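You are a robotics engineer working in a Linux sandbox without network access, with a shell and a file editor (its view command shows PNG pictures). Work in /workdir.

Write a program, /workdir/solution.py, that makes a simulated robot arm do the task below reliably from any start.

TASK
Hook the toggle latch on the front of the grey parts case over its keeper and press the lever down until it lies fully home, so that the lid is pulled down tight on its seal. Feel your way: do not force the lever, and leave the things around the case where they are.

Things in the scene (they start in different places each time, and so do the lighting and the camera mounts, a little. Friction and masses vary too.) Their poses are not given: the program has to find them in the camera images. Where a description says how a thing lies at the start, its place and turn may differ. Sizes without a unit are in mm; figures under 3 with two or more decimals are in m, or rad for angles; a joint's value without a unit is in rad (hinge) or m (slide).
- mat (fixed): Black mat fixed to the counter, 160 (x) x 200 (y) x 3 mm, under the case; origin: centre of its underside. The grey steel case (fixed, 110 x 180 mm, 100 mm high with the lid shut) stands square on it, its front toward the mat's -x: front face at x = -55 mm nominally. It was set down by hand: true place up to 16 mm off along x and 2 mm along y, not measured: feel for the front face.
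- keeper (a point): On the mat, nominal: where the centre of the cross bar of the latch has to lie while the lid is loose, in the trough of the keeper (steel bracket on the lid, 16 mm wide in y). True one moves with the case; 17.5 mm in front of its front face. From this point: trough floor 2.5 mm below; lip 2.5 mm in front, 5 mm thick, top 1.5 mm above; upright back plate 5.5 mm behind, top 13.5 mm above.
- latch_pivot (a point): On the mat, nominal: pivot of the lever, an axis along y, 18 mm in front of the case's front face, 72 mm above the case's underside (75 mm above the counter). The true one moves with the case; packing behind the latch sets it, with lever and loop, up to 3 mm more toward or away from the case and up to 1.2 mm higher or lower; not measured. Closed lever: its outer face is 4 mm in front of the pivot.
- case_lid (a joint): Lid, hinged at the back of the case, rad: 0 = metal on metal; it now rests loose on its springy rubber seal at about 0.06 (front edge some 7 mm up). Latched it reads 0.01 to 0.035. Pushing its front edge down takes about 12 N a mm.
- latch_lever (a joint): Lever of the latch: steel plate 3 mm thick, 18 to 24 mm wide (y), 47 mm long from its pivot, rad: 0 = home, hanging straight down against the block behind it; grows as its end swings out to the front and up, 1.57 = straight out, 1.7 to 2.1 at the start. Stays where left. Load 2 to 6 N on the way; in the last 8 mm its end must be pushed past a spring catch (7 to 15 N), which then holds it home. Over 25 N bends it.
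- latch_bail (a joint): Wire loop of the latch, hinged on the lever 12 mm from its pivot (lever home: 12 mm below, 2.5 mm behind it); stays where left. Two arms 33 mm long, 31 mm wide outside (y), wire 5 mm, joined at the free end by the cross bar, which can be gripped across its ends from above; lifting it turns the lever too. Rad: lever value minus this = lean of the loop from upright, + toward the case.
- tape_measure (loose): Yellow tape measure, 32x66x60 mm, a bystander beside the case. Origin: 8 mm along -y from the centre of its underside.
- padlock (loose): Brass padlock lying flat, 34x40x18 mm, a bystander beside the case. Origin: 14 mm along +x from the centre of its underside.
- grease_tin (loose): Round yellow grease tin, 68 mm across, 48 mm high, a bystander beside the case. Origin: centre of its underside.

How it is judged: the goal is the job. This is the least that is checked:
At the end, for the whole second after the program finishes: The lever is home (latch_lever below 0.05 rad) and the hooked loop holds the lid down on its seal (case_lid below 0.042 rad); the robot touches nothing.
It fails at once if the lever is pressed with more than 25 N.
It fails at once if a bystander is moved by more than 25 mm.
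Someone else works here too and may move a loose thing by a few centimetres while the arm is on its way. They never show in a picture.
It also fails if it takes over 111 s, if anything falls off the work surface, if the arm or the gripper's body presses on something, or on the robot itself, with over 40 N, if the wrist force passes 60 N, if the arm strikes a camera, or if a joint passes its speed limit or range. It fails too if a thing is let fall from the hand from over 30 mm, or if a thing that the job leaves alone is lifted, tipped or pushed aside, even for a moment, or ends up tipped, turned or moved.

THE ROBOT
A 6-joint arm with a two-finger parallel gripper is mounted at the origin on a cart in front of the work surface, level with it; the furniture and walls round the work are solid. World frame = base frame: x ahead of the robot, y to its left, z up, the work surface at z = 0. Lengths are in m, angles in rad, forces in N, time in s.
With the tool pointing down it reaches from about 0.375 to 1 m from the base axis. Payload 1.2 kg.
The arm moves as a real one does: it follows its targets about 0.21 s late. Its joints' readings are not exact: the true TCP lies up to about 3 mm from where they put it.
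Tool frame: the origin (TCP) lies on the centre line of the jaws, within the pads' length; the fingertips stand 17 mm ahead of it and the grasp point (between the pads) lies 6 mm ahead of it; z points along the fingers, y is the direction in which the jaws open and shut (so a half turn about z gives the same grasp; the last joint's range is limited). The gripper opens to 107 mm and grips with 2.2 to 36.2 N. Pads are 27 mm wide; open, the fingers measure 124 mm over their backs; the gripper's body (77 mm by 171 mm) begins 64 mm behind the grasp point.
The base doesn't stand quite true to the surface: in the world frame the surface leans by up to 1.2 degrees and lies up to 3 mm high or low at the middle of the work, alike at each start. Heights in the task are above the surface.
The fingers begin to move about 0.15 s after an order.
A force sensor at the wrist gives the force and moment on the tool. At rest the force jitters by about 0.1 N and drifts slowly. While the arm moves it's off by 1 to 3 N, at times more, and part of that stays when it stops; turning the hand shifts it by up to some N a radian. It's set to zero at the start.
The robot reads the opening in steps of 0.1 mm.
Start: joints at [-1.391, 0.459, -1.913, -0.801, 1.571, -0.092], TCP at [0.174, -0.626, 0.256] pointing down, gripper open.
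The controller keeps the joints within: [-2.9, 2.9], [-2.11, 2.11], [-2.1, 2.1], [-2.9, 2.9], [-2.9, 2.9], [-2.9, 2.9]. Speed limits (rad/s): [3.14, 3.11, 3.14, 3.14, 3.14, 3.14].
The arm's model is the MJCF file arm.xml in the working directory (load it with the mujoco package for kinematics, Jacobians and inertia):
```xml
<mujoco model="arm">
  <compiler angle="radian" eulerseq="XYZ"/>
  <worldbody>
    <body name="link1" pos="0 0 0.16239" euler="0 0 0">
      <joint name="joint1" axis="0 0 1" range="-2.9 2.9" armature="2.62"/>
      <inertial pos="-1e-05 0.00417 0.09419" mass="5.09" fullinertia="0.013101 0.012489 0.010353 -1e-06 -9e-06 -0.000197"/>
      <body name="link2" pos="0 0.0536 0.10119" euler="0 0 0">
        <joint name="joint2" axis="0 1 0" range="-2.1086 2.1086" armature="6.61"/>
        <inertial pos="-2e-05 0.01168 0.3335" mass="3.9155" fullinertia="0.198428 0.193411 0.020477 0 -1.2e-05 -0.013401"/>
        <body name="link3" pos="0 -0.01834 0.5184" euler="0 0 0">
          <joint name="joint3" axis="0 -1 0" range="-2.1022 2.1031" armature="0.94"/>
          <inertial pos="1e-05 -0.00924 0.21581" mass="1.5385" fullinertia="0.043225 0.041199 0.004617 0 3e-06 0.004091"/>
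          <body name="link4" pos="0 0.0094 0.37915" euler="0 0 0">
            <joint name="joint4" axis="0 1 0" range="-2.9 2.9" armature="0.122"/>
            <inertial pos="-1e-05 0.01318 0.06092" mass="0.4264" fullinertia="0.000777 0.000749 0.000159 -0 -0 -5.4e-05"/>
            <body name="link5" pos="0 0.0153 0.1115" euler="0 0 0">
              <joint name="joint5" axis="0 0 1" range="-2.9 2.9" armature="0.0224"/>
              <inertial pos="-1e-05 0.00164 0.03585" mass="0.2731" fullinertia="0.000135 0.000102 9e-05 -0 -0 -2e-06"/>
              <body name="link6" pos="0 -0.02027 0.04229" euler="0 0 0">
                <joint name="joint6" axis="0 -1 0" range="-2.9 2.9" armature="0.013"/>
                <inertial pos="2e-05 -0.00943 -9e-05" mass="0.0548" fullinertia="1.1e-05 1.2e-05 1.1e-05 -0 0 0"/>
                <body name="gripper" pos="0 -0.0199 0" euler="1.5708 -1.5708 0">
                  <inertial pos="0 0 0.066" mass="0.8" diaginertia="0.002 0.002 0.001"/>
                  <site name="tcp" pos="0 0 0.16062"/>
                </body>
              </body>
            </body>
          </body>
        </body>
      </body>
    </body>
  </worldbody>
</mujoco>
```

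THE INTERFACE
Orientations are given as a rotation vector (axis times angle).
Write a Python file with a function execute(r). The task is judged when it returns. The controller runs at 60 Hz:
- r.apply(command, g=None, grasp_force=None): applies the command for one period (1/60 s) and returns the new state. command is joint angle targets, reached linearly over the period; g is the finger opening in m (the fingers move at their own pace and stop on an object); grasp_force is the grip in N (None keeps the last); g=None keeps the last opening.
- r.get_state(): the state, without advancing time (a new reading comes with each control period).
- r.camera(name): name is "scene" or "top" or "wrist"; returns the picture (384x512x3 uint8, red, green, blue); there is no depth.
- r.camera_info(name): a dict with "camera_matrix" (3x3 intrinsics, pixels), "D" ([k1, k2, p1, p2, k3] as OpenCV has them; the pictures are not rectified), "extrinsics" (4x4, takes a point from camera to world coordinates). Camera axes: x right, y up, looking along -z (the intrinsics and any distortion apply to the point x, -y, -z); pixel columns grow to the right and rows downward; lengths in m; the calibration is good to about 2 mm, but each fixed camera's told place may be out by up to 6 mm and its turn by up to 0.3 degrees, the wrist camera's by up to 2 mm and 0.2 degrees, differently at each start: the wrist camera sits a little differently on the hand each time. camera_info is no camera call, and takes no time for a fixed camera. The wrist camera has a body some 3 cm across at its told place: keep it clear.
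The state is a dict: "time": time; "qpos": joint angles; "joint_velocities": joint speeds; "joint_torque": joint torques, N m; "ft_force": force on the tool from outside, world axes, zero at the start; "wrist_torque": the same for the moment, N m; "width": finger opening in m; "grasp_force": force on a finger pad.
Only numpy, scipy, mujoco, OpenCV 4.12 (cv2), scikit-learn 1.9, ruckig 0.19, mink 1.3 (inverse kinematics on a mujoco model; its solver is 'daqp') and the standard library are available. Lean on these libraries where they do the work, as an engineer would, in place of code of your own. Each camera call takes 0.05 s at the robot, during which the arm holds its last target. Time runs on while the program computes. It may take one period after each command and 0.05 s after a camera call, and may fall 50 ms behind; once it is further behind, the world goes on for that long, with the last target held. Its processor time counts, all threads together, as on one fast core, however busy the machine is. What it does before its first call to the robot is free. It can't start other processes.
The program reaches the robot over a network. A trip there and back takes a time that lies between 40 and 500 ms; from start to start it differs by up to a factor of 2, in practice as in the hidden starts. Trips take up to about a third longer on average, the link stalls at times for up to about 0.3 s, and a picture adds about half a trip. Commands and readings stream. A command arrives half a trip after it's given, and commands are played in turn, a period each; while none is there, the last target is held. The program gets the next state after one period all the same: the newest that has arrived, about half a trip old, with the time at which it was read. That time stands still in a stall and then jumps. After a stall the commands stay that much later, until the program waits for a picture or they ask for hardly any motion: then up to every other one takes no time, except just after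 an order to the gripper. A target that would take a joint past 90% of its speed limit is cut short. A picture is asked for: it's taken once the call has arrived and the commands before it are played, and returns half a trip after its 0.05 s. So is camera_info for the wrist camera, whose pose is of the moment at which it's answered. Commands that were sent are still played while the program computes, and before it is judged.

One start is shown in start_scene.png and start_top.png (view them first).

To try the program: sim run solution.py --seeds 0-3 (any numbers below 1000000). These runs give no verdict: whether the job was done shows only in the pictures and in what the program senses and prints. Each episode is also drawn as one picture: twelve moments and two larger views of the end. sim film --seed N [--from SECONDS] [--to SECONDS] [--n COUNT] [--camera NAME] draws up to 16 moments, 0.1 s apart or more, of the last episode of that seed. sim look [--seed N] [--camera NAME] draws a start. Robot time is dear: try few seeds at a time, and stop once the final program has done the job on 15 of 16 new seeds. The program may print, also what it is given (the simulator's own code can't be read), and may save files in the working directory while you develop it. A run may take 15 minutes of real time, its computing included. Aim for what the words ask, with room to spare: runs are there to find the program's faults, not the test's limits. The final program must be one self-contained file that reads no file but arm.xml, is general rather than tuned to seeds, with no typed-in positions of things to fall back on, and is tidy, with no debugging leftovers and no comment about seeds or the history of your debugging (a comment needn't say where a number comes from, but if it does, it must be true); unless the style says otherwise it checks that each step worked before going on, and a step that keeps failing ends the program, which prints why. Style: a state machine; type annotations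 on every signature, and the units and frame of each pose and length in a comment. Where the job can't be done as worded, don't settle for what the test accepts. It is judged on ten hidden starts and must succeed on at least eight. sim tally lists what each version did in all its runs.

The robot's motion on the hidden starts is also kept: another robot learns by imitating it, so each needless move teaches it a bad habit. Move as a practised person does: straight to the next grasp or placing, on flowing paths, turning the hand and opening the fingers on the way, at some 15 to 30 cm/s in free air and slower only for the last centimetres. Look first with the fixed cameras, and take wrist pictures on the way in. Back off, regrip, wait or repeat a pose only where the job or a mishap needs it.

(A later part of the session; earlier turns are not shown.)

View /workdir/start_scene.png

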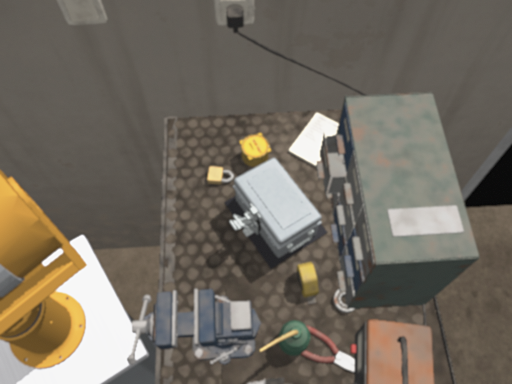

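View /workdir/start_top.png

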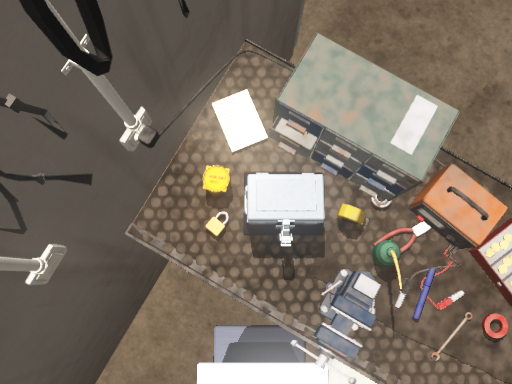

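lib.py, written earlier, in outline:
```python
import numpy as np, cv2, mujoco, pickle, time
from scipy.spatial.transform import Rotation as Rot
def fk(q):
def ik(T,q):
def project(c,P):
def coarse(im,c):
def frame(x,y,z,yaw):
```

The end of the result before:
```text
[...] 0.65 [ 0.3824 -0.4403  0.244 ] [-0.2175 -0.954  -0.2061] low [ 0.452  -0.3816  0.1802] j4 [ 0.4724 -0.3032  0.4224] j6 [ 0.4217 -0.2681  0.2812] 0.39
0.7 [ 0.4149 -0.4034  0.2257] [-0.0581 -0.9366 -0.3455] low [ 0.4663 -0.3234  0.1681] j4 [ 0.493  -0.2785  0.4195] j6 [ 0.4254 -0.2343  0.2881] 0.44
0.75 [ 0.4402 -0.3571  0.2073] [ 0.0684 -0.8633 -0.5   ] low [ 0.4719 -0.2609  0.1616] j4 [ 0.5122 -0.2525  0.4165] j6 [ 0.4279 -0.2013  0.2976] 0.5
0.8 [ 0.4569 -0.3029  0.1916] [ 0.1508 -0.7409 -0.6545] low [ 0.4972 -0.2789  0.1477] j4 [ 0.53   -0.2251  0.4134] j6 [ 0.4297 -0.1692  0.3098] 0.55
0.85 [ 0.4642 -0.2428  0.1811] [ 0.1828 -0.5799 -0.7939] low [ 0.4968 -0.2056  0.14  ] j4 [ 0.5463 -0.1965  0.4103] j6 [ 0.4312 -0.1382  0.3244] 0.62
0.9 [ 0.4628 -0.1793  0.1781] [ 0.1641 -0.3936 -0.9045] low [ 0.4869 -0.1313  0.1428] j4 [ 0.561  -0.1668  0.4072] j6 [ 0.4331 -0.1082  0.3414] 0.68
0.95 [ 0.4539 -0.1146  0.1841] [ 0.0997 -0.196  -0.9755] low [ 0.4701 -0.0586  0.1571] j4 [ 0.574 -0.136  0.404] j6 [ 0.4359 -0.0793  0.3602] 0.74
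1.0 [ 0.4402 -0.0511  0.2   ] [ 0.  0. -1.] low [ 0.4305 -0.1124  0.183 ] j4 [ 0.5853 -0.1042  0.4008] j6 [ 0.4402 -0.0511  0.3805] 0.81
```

```bash
cd /workdir; cat > p1_body.py <<'E'
def execute(r):
    q=r.get_state()['qpos'].copy()
    out={'top':(r.camera('top'),r.camera_info('top')),'w':[]}
    b=coarse(*out['top']);print(b)
    F=frame(b[1],b[2],0,b[3])@frame(-.055,0,0,0);out['F']=F;log=[]
    def mv(q1,T,bump=0,g=None):
        nonlocal q
        n=int(T*60)
        for i in range(1,n+26):
            u=min(1,i/n);s=u**3*(10-15*u+6*u*u);c=q+(q1-q)*s;c[1]-=bump*np.sin(np.pi*s);st=r.apply(c,g);log.append((c,st))
        q=q1;return st
    first=True
    for p,t,g in [([-.05,-.08,.19],0,None),([-.04,0,.16],0,None),([-.045,0,.135],0,.06),([-.11,0,.12],0,0),([-.10,.07,.14],0,0)]:
        mv(ik(tool(F,p,np.radians(t)),[0,.5,-1.9,2.3,-1.57,0]),4 if first else 1,.18 if first else 0,g);first=False
        im=r.camera('wrist');c=r.camera_info('wrist');st=r.apply(q);out['w'].append((im,c,st,q));print(st['time'],st['ft_force'],st['qpos']-q,(np.linalg.inv(fk(st['qpos']))@c['extrinsics'])[:3,3])
    out['log']=log
    pickle.dump(out,open(f'd/p1_{b[1]:.3f}_{b[2]:.3f}.pkl','wb'))
E
cat lib.py p1_body.py > p1.py; sim run p1.py --seeds 0; ls d/*.pkl pics
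```

```text
seed 0: ran (14.61 s, 0.18 s of it while the program computed)
  peaks (forces smoothed over 0.04 s; joint_speed as a share of its limit): {'wrist_N': 0.37, 'joint_speed': 0.47}
  printed:
    (np.float32(0.9250501), np.float64(0.5340000000000003), np.float64(-0.06599999999999967), np.float64(-0.15707963267948966))
    5.3667 [ 1.3296 -3.0099 -0.0439] [-0. -0. -0. -0. -0.  0.] [ 0.0726  0.0162 -0.14  ]
    7.325 [ 1.2028 -2.6913  0.0096] [-0.0002 -0.      0.      0.     -0.0001  0.    ] [ 0.0726  0.0162 -0.14  ]
    9.275 [ 1.1231 -2.7529  0.1764] [-0. -0.  0.  0.  0.  0.] [ 0.0726  0.0162 -0.14  ]
    11.1917 [ 1.1159 -2.8166  0.1122] [0.     0.0001 0.0001 0.     0.     0.    ] [ 0.0726  0.0162 -0.14  ]
    13.1167 [ 1.3921 -2.9524 -0.084 ] [-0.0002  0.     -0.     -0.      0.      0.    ] [ 0.0726  0.0162 -0.14  ]
seed 0 drawn, picture: /workdir/pics/film_2_0.png
1 run
d/p0_1799188663130.pkl
d/p1_0.534_-0.066.pkl

pics:
film_2_0.png
look_1.png
look_2.png
look_3.png
look_4.png
look_5.png
look_6.png
```

```bash
cd /workdir; cat > v.py <<'E'
from lib import *
import sys
o=pickle.load(open(sys.argv[1],'rb'));F=o['F']
A=[w[0][...,::-1] for w in o['w']];A+=[A[0]*0]*(6-len(A))
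cv2.imwrite('m.png',np.vstack([np.hstack(A[:3]),np.hstack(A[3:])]))
B=[]
for im,c,*_ in o['w']:
    u=project(c,(F@[-.03,0,.085,1])[:3]);B.append(cv2.resize(cv2.getRectSubPix(im[...,::-1].copy(),(130,130),tuple(u.round())),None,fx=5,fy=5,interpolation=cv2.INTER_CUBIC))
B+=[B[0]*0]*(6-len(B))
cv2.imwrite('m2.png',np.vstack([np.hstack(B[:3]),np.hstack(B[3:])]))
E
python v.py d/p1_0.534_-0.066.pkl
```

View /workdir/m.png

View /workdir/m2.png

View /workdir/pics/film_2_0.png

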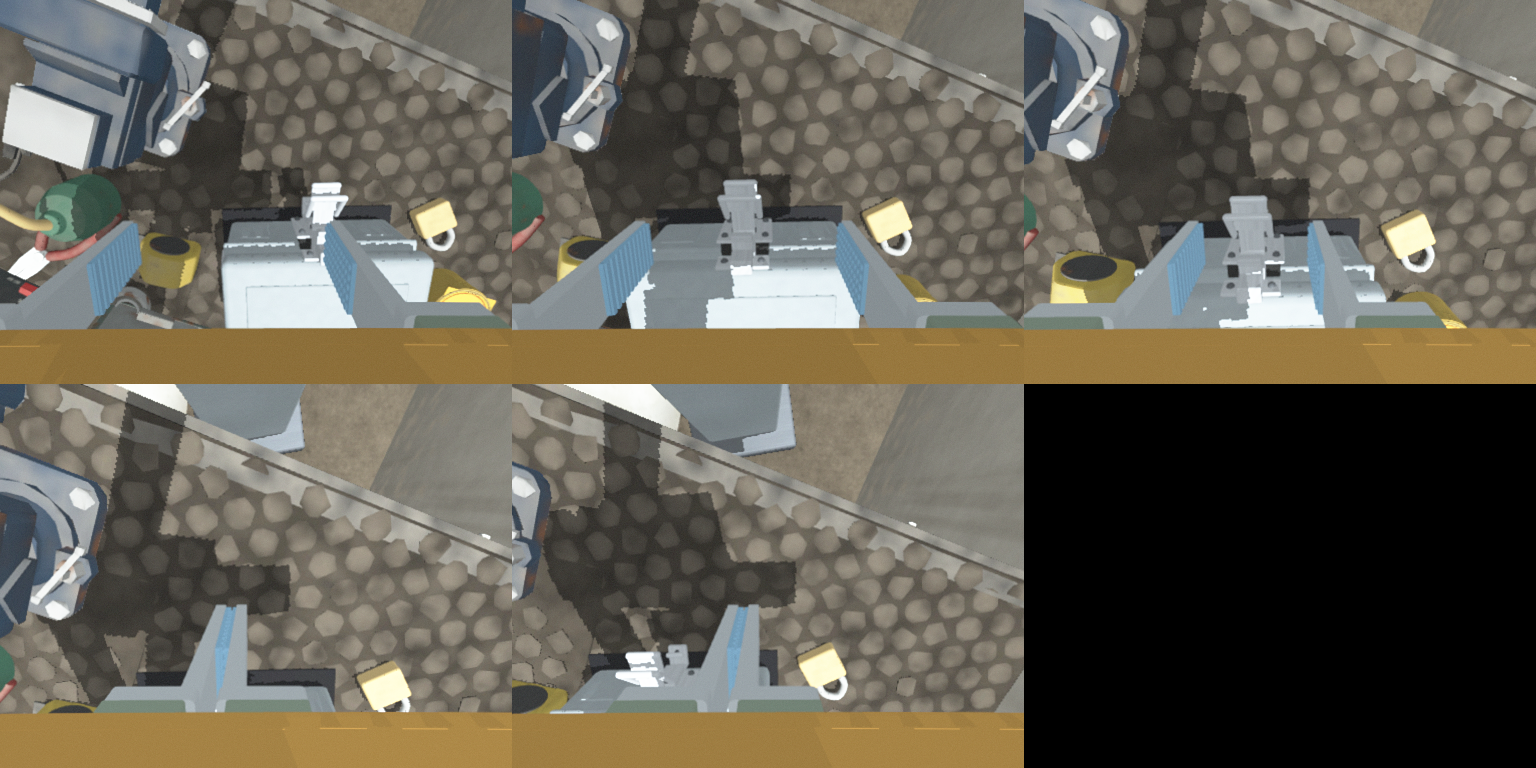

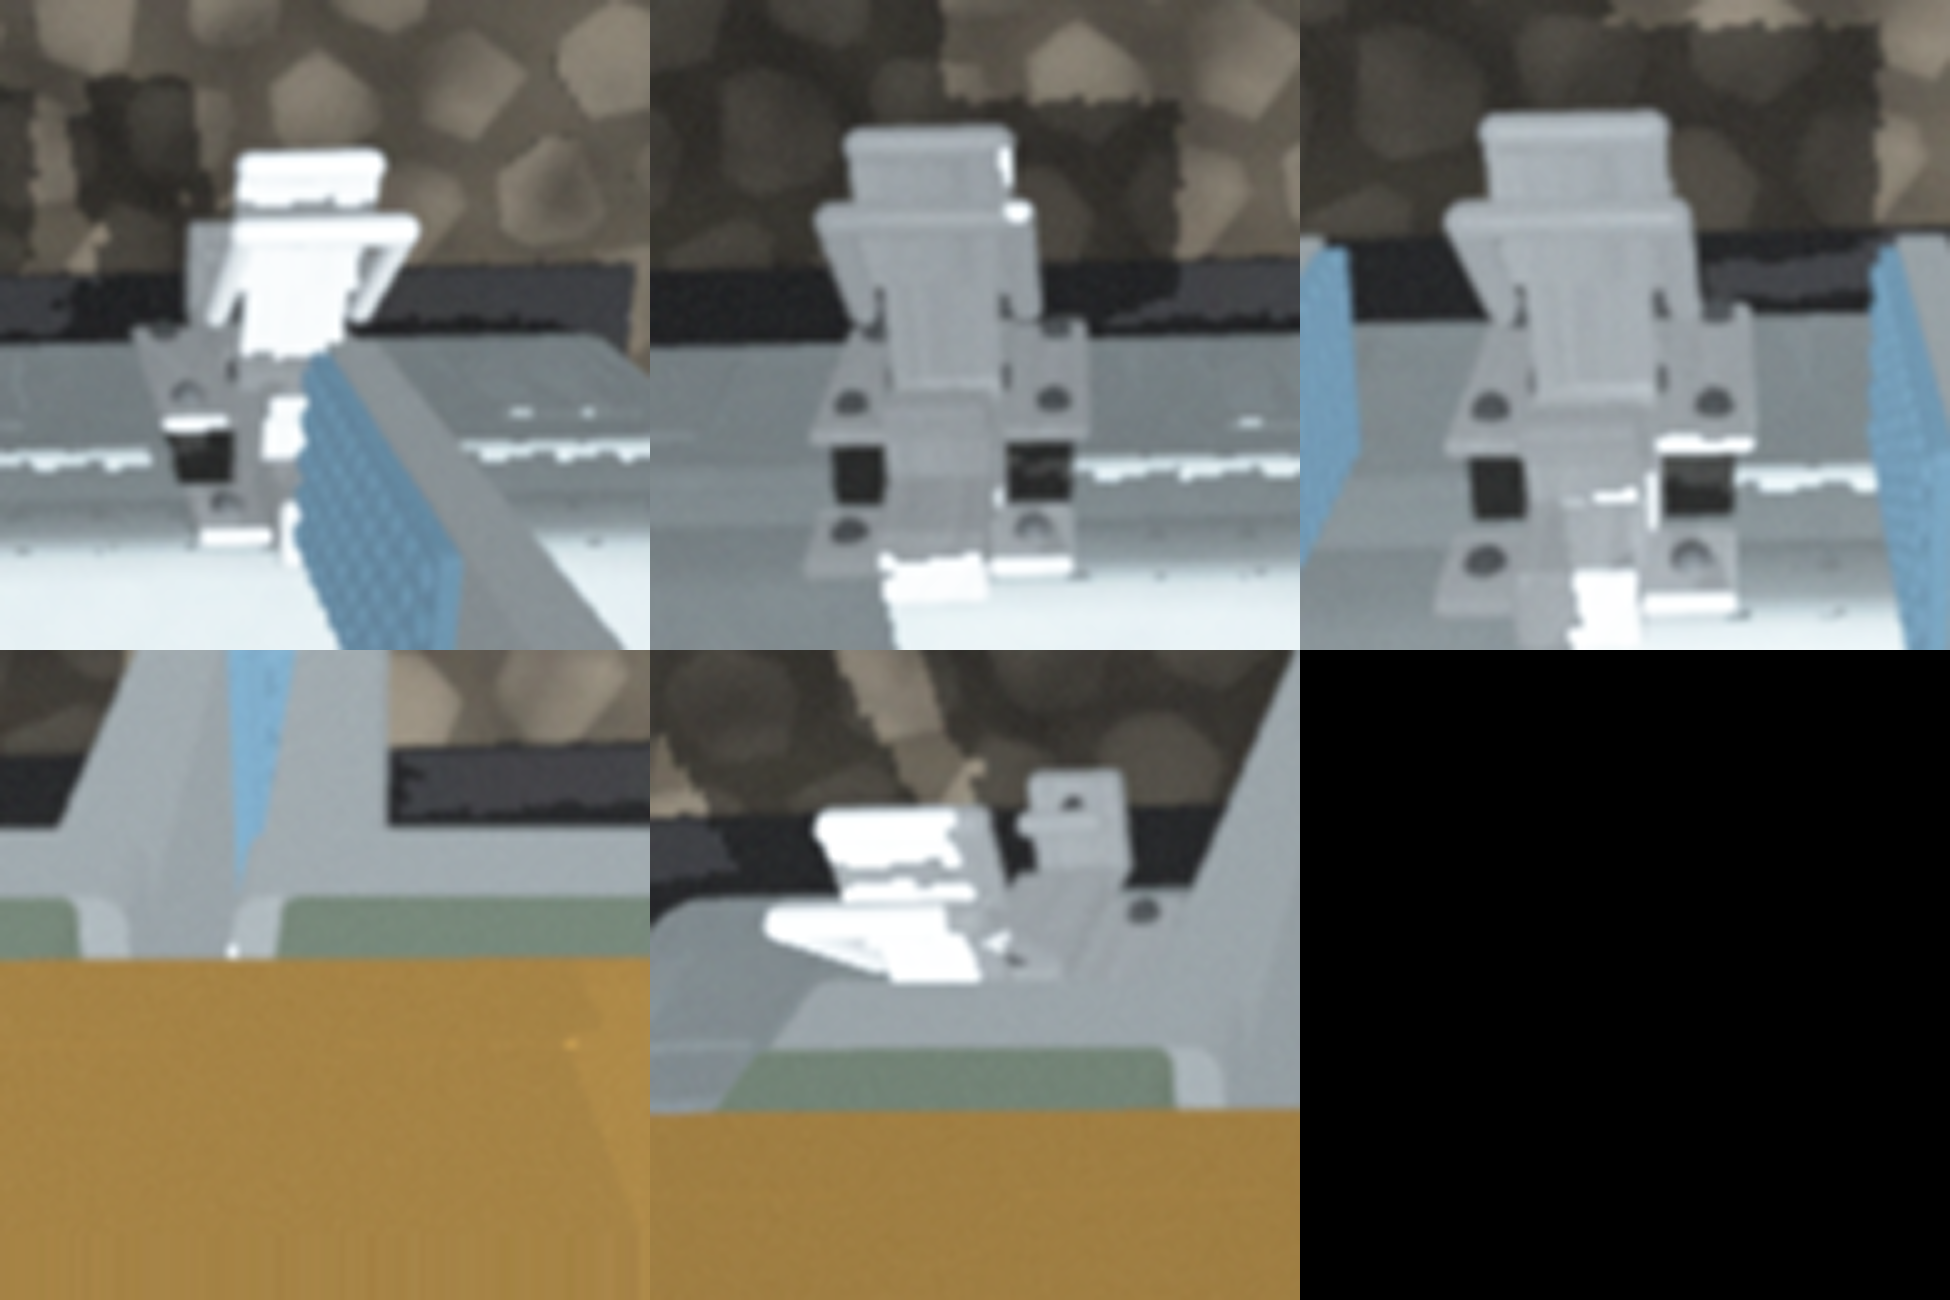

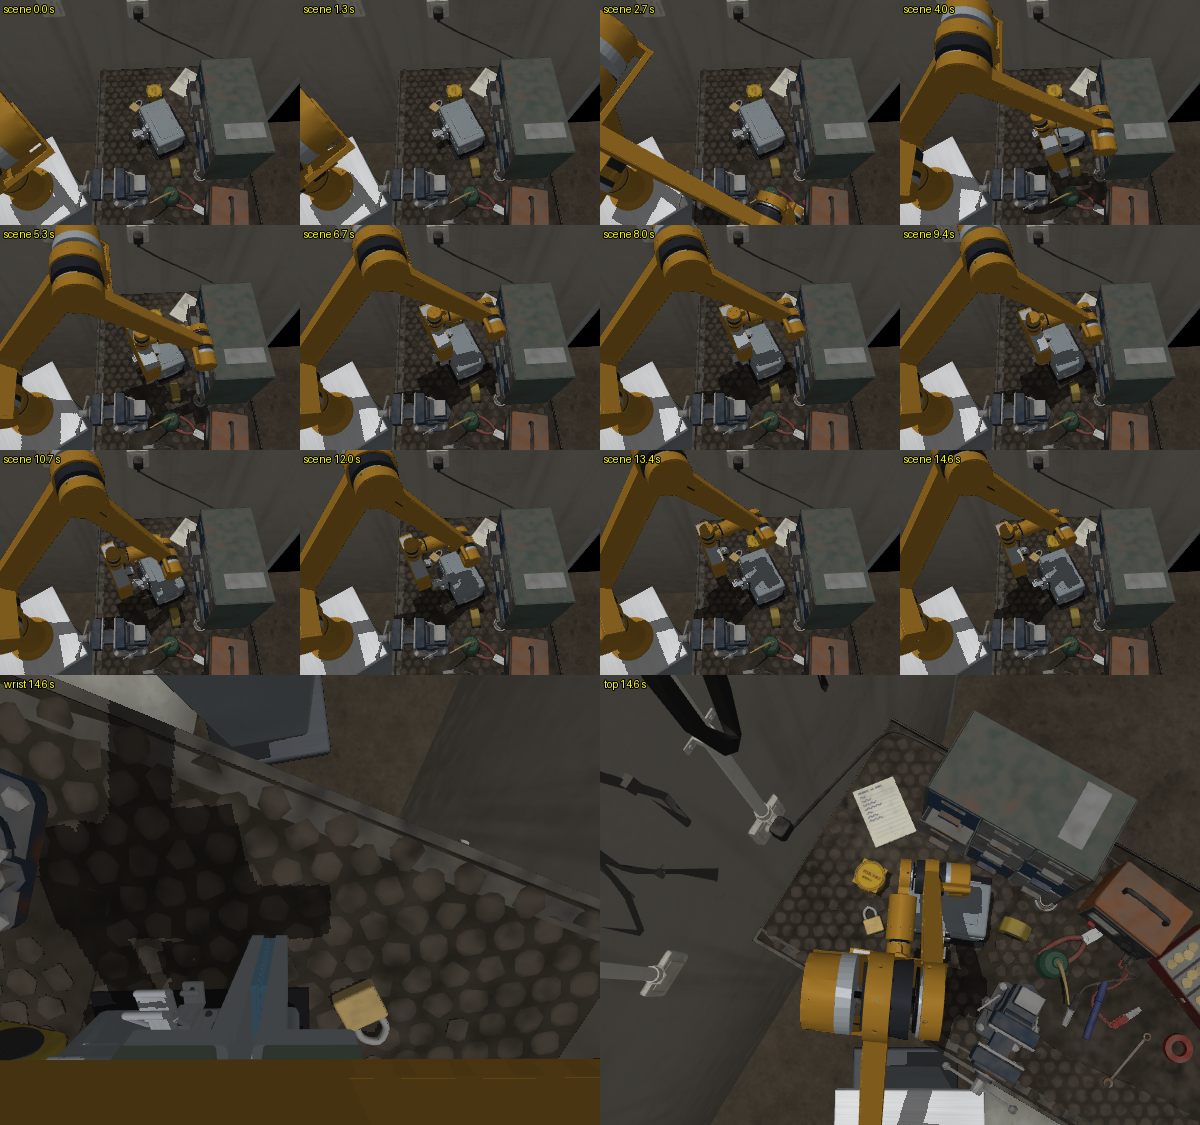

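```bash
cd /workdir; mv d/p1_0.534_-0.066.pkl d/old0.pkl; sed -i 's/for p,t,g in .*/for p,t,g in [([.02,-.13,.16],0,None),([.005,0,.15],0,.055)]:/' p1_body.py; cat lib.py p1_body.py > p1.py; for s in 0 10 14 20 23 25; do sim run p1.py --seeds $s | grep -v peaks; mv d/p1_*.pkl d/v_$s.pkl; done
cat > v.py <<'E'
from lib import *
import sys
A=[];B=[]
for s in sys.argv[1:]:
  o=pickle.load(open(f'd/v_{s}.pkl','rb'));F=o['F']
  for im,c,*_ in o['w']:
    A.append(im[...,::-1])
    u=project(c,(F@[-.03,0,.085,1])[:3]);B.append(cv2.resize(cv2.getRectSubPix(im[...,::-1].copy(),(125,125),tuple(u.round())),None,fx=4,fy=4,interpolation=cv2.INTER_CUBIC))
for n,X in (('m',A),('m2',B)):cv2.imwrite(n+'.png',np.vstack([np.hstack(X[i:i+4]) for i in range(0,len(X),4)]))
E
python v.py 0 10 14 20 23 25
```

View /workdir/m.png

View /workdir/m2.png

```text
seed 0: ran (8.79 s, 0.17 s of it while the program computed)
  printed:
    (np.float32(0.9250501), np.float64(0.5340000000000003), np.float64(-0.06599999999999967), np.float64(-0.15707963267948966))
    5.3583 [ 0.9962 -2.9463  0.1466] [-0. -0. -0. -0. -0.  0.] [ 0.0726  0.0162 -0.14  ]
    7.325 [ 1.2324 -2.7083 -0.015 ] [-0.0002  0.      0.      0.     -0.0001  0.    ] [ 0.0726  0.0162 -0.14  ]
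seed 0 drawn, picture: /workdir/pics/film_3_0.png
1 run
seed 10: ran (8.92 s, 0.14 s of it while the program computed)
  printed:
    (np.float32(0.92835546), np.float64(0.5380000000000003), np.float64(-0.029999999999999638), np.float64(0.0))
    5.525 [ 0.6003  0.2207 -0.0897] [-0. -0. -0. -0. -0. -0.] [ 0.0726  0.0162 -0.14  ]
    7.45 [0.6952 0.2298 0.1231] [-0.0004  0.0001  0.0001  0.     -0.0001  0.    ] [ 0.0726  0.0162 -0.14  ]
seed 10 drawn, picture: /workdir/pics/film_4_10.png
1 run
seed 14: ran (8.57 s, 0.14 s of it while the program computed)
  printed:
    (np.float32(0.93066406), np.float64(0.5180000000000002), np.float64(-0.005999999999999617), np.float64(0.2617993877991494))
    5.25 [ 0.1347  0.4157 -0.0698] [-0.0001 -0.0001 -0.     -0.     -0.     -0.    ] [ 0.0726  0.0162 -0.14  ]
    7.1333 [-0.2083  0.3914  0.0165] [-0.0003  0.0001  0.0001  0.     -0.0001  0.    ] [ 0.0726  0.0162 -0.14  ]
seed 14 drawn, picture: /workdir/pics/film_5_14.png
1 run
seed 20: ran (9.1 s, 0.17 s of it while the program computed)
  printed:
    (np.float32(0.92646205), np.float64(0.5020000000000002), np.float64(-0.029999999999999638), np.float64(-0.15707963267948966))
    5.4833 [ 1.6777 -2.1106  0.1763] [-0.0001 -0.0001 -0.     -0.     -0.      0.    ] [ 0.0726  0.0162 -0.14  ]
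    7.55 [ 1.5255 -1.7194  0.0014] [-0.0002  0.      0.      0.     -0.0001  0.    ] [ 0.0726  0.0162 -0.14  ]
seed 20 drawn, picture: /workdir/pics/film_6_20.png
1 run
seed 23: stopped at 3.16 s: the arm or the gripper's body pressed on something with over 40 N (gripper body/arm wrist3 on parts_cabinet_c39) (3.16 s, 0.16 s of it while the program computed)
  printed:
    (np.float32(0.8965026), np.float64(0.5820000000000003), np.float64(0.022000000000000408), np.float64(-0.20943951023931956))
seed 23 drawn, picture: /workdir/pics/film_7_23.png
1 run
seed 25: ran (9.01 s, 0.19 s of it while the program computed)
  printed:
    (np.float32(0.93560404), np.float64(0.4980000000000002), np.float64(-0.05799999999999966), np.float64(-0.05235987755982989))
    5.375 [-0.0954  0.4097  0.1293] [-0. -0. -0. -0. -0.  0.] [ 0.0726  0.0162 -0.14  ]
    7.5167 [-0.2037  0.5506  0.2406] [-0.0001  0.      0.      0.     -0.      0.    ] [ 0.0726  0.0162 -0.14  ]
seed 25 drawn, picture: /workdir/pics/film_8_25.png
1 run
mv: cannot stat 'd/p1_*.pkl': No such file or directory
Traceback (most recent call last):
  File "/workdir/v.py", line 5, in <module>
    o=pickle.load(open(f'd/v_{s}.pkl','rb'));F=o['F']
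                  ~~~~^^^^^^^^^^^^^^^^^^^^^
FileNotFoundError: [Errno 2] No such file or directory: 'd/v_23.pkl'
```

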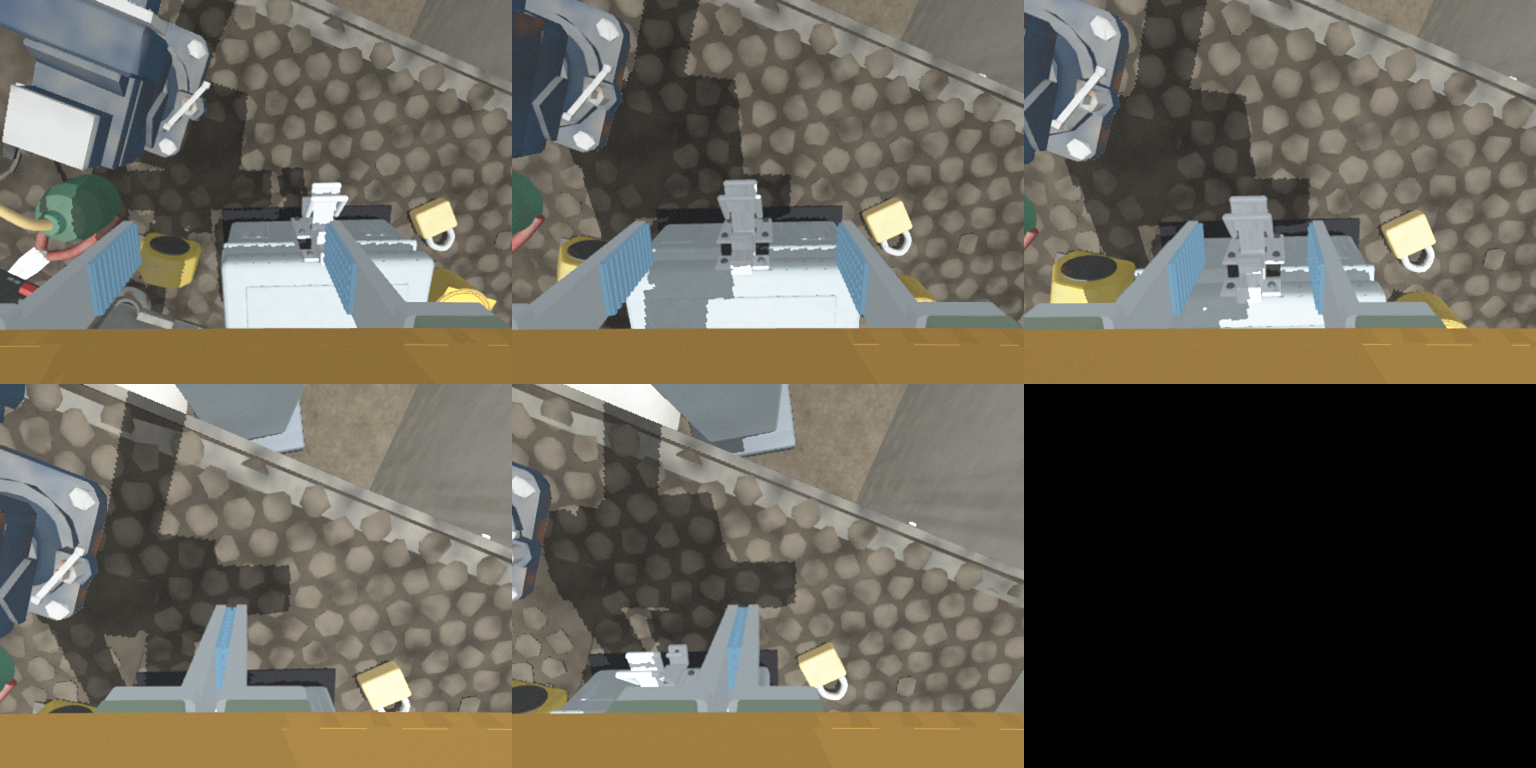

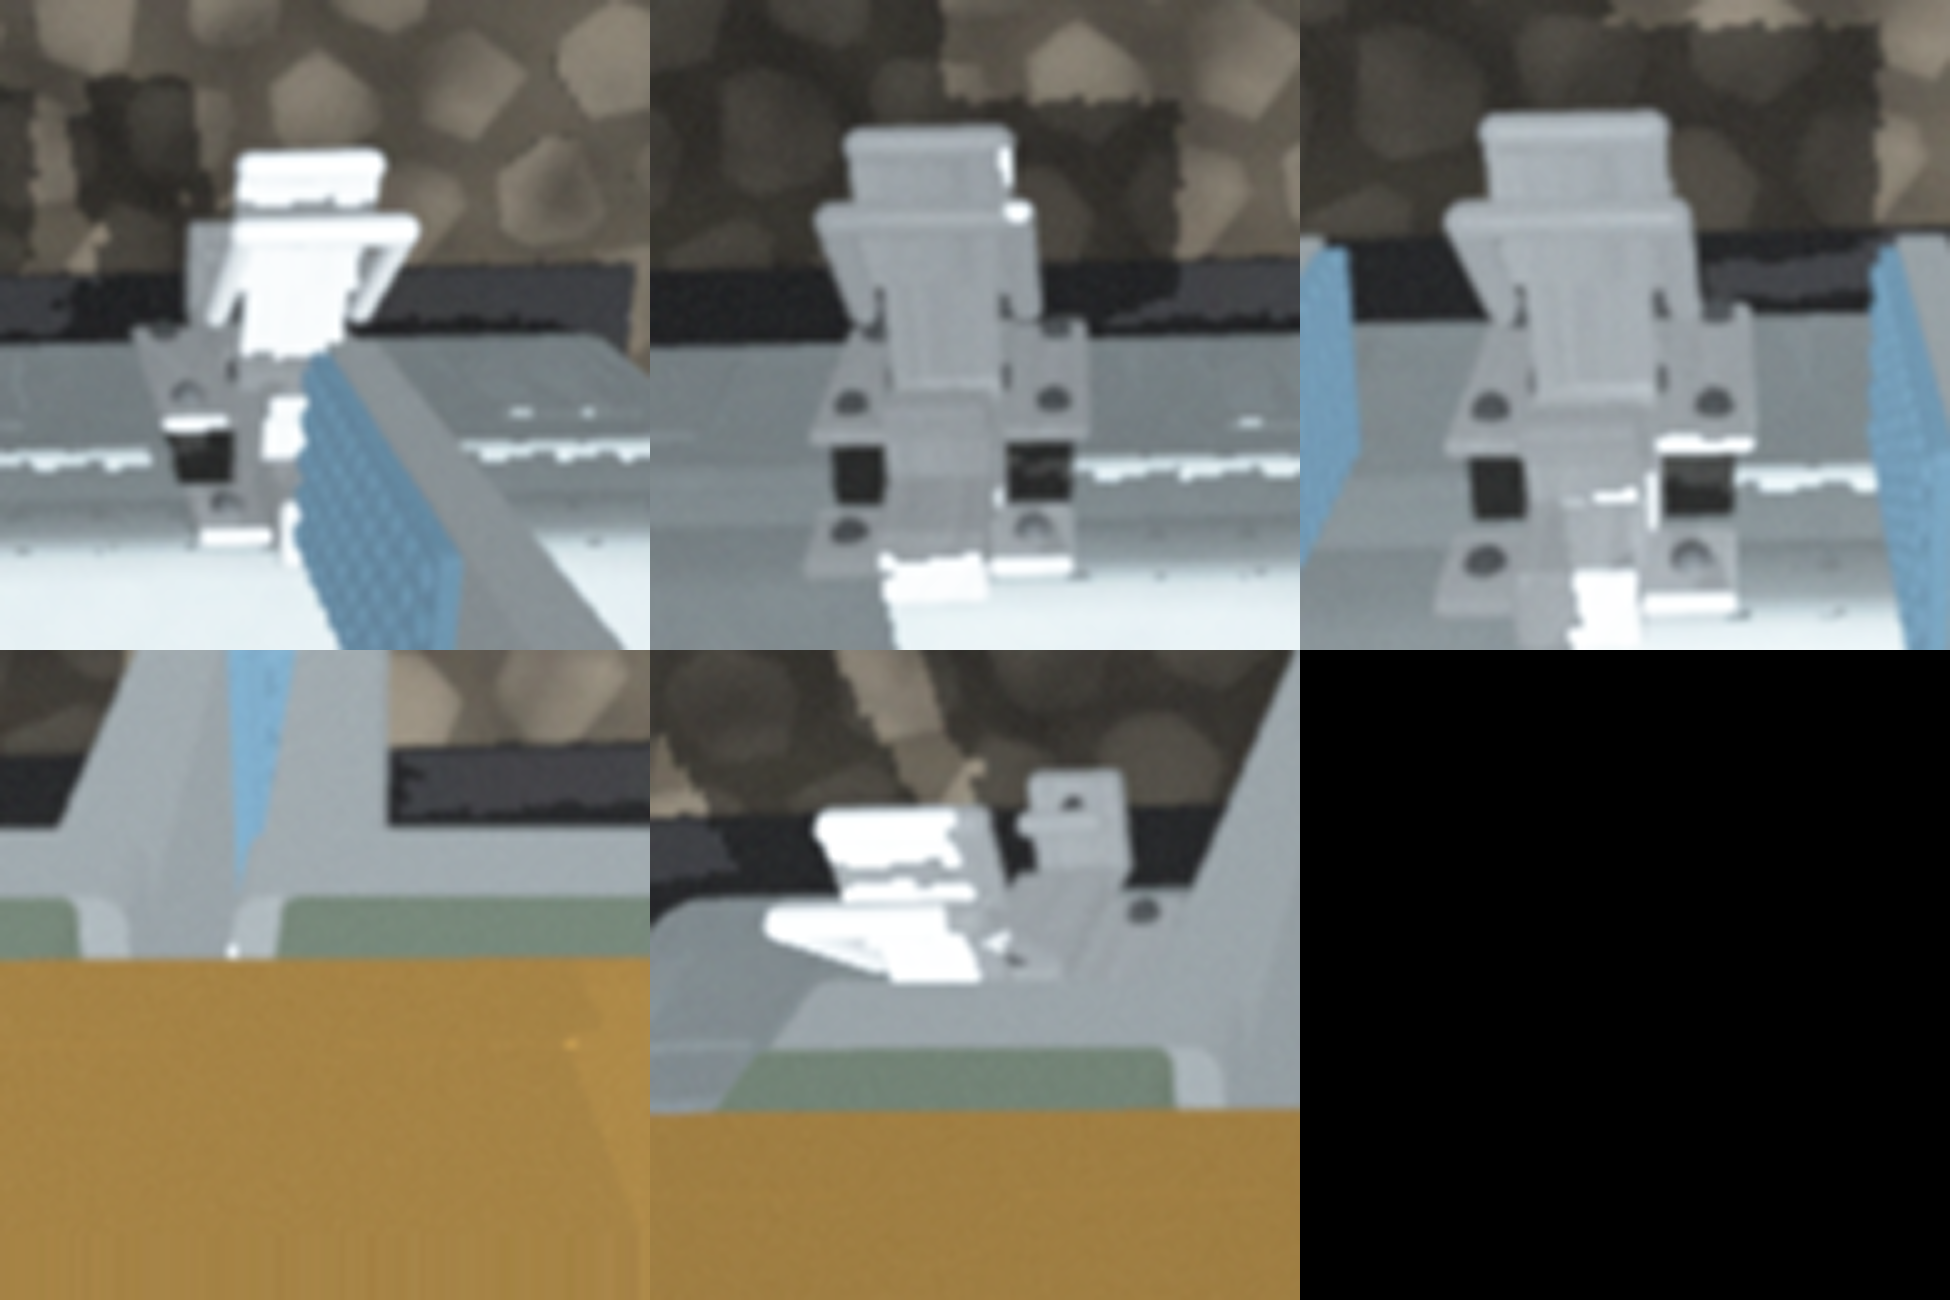

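```bash
cd /workdir; python v.py 0 10 14 20 25 0; cat > t3.py <<'E'
from lib import *
import glob
o=pickle.load(open(glob.glob('d/p0*')[0],'rb'))
cv2.imwrite('m3.png',np.hstack([cv2.resize(o[n][0][...,::-1],None,fx=2,fy=2,interpolation=cv2.INTER_CUBIC) for n in('top','scene')]))
E
python t3.py
```

View /workdir/m3.png

View /workdir/m2.png

View /workdir/m.png

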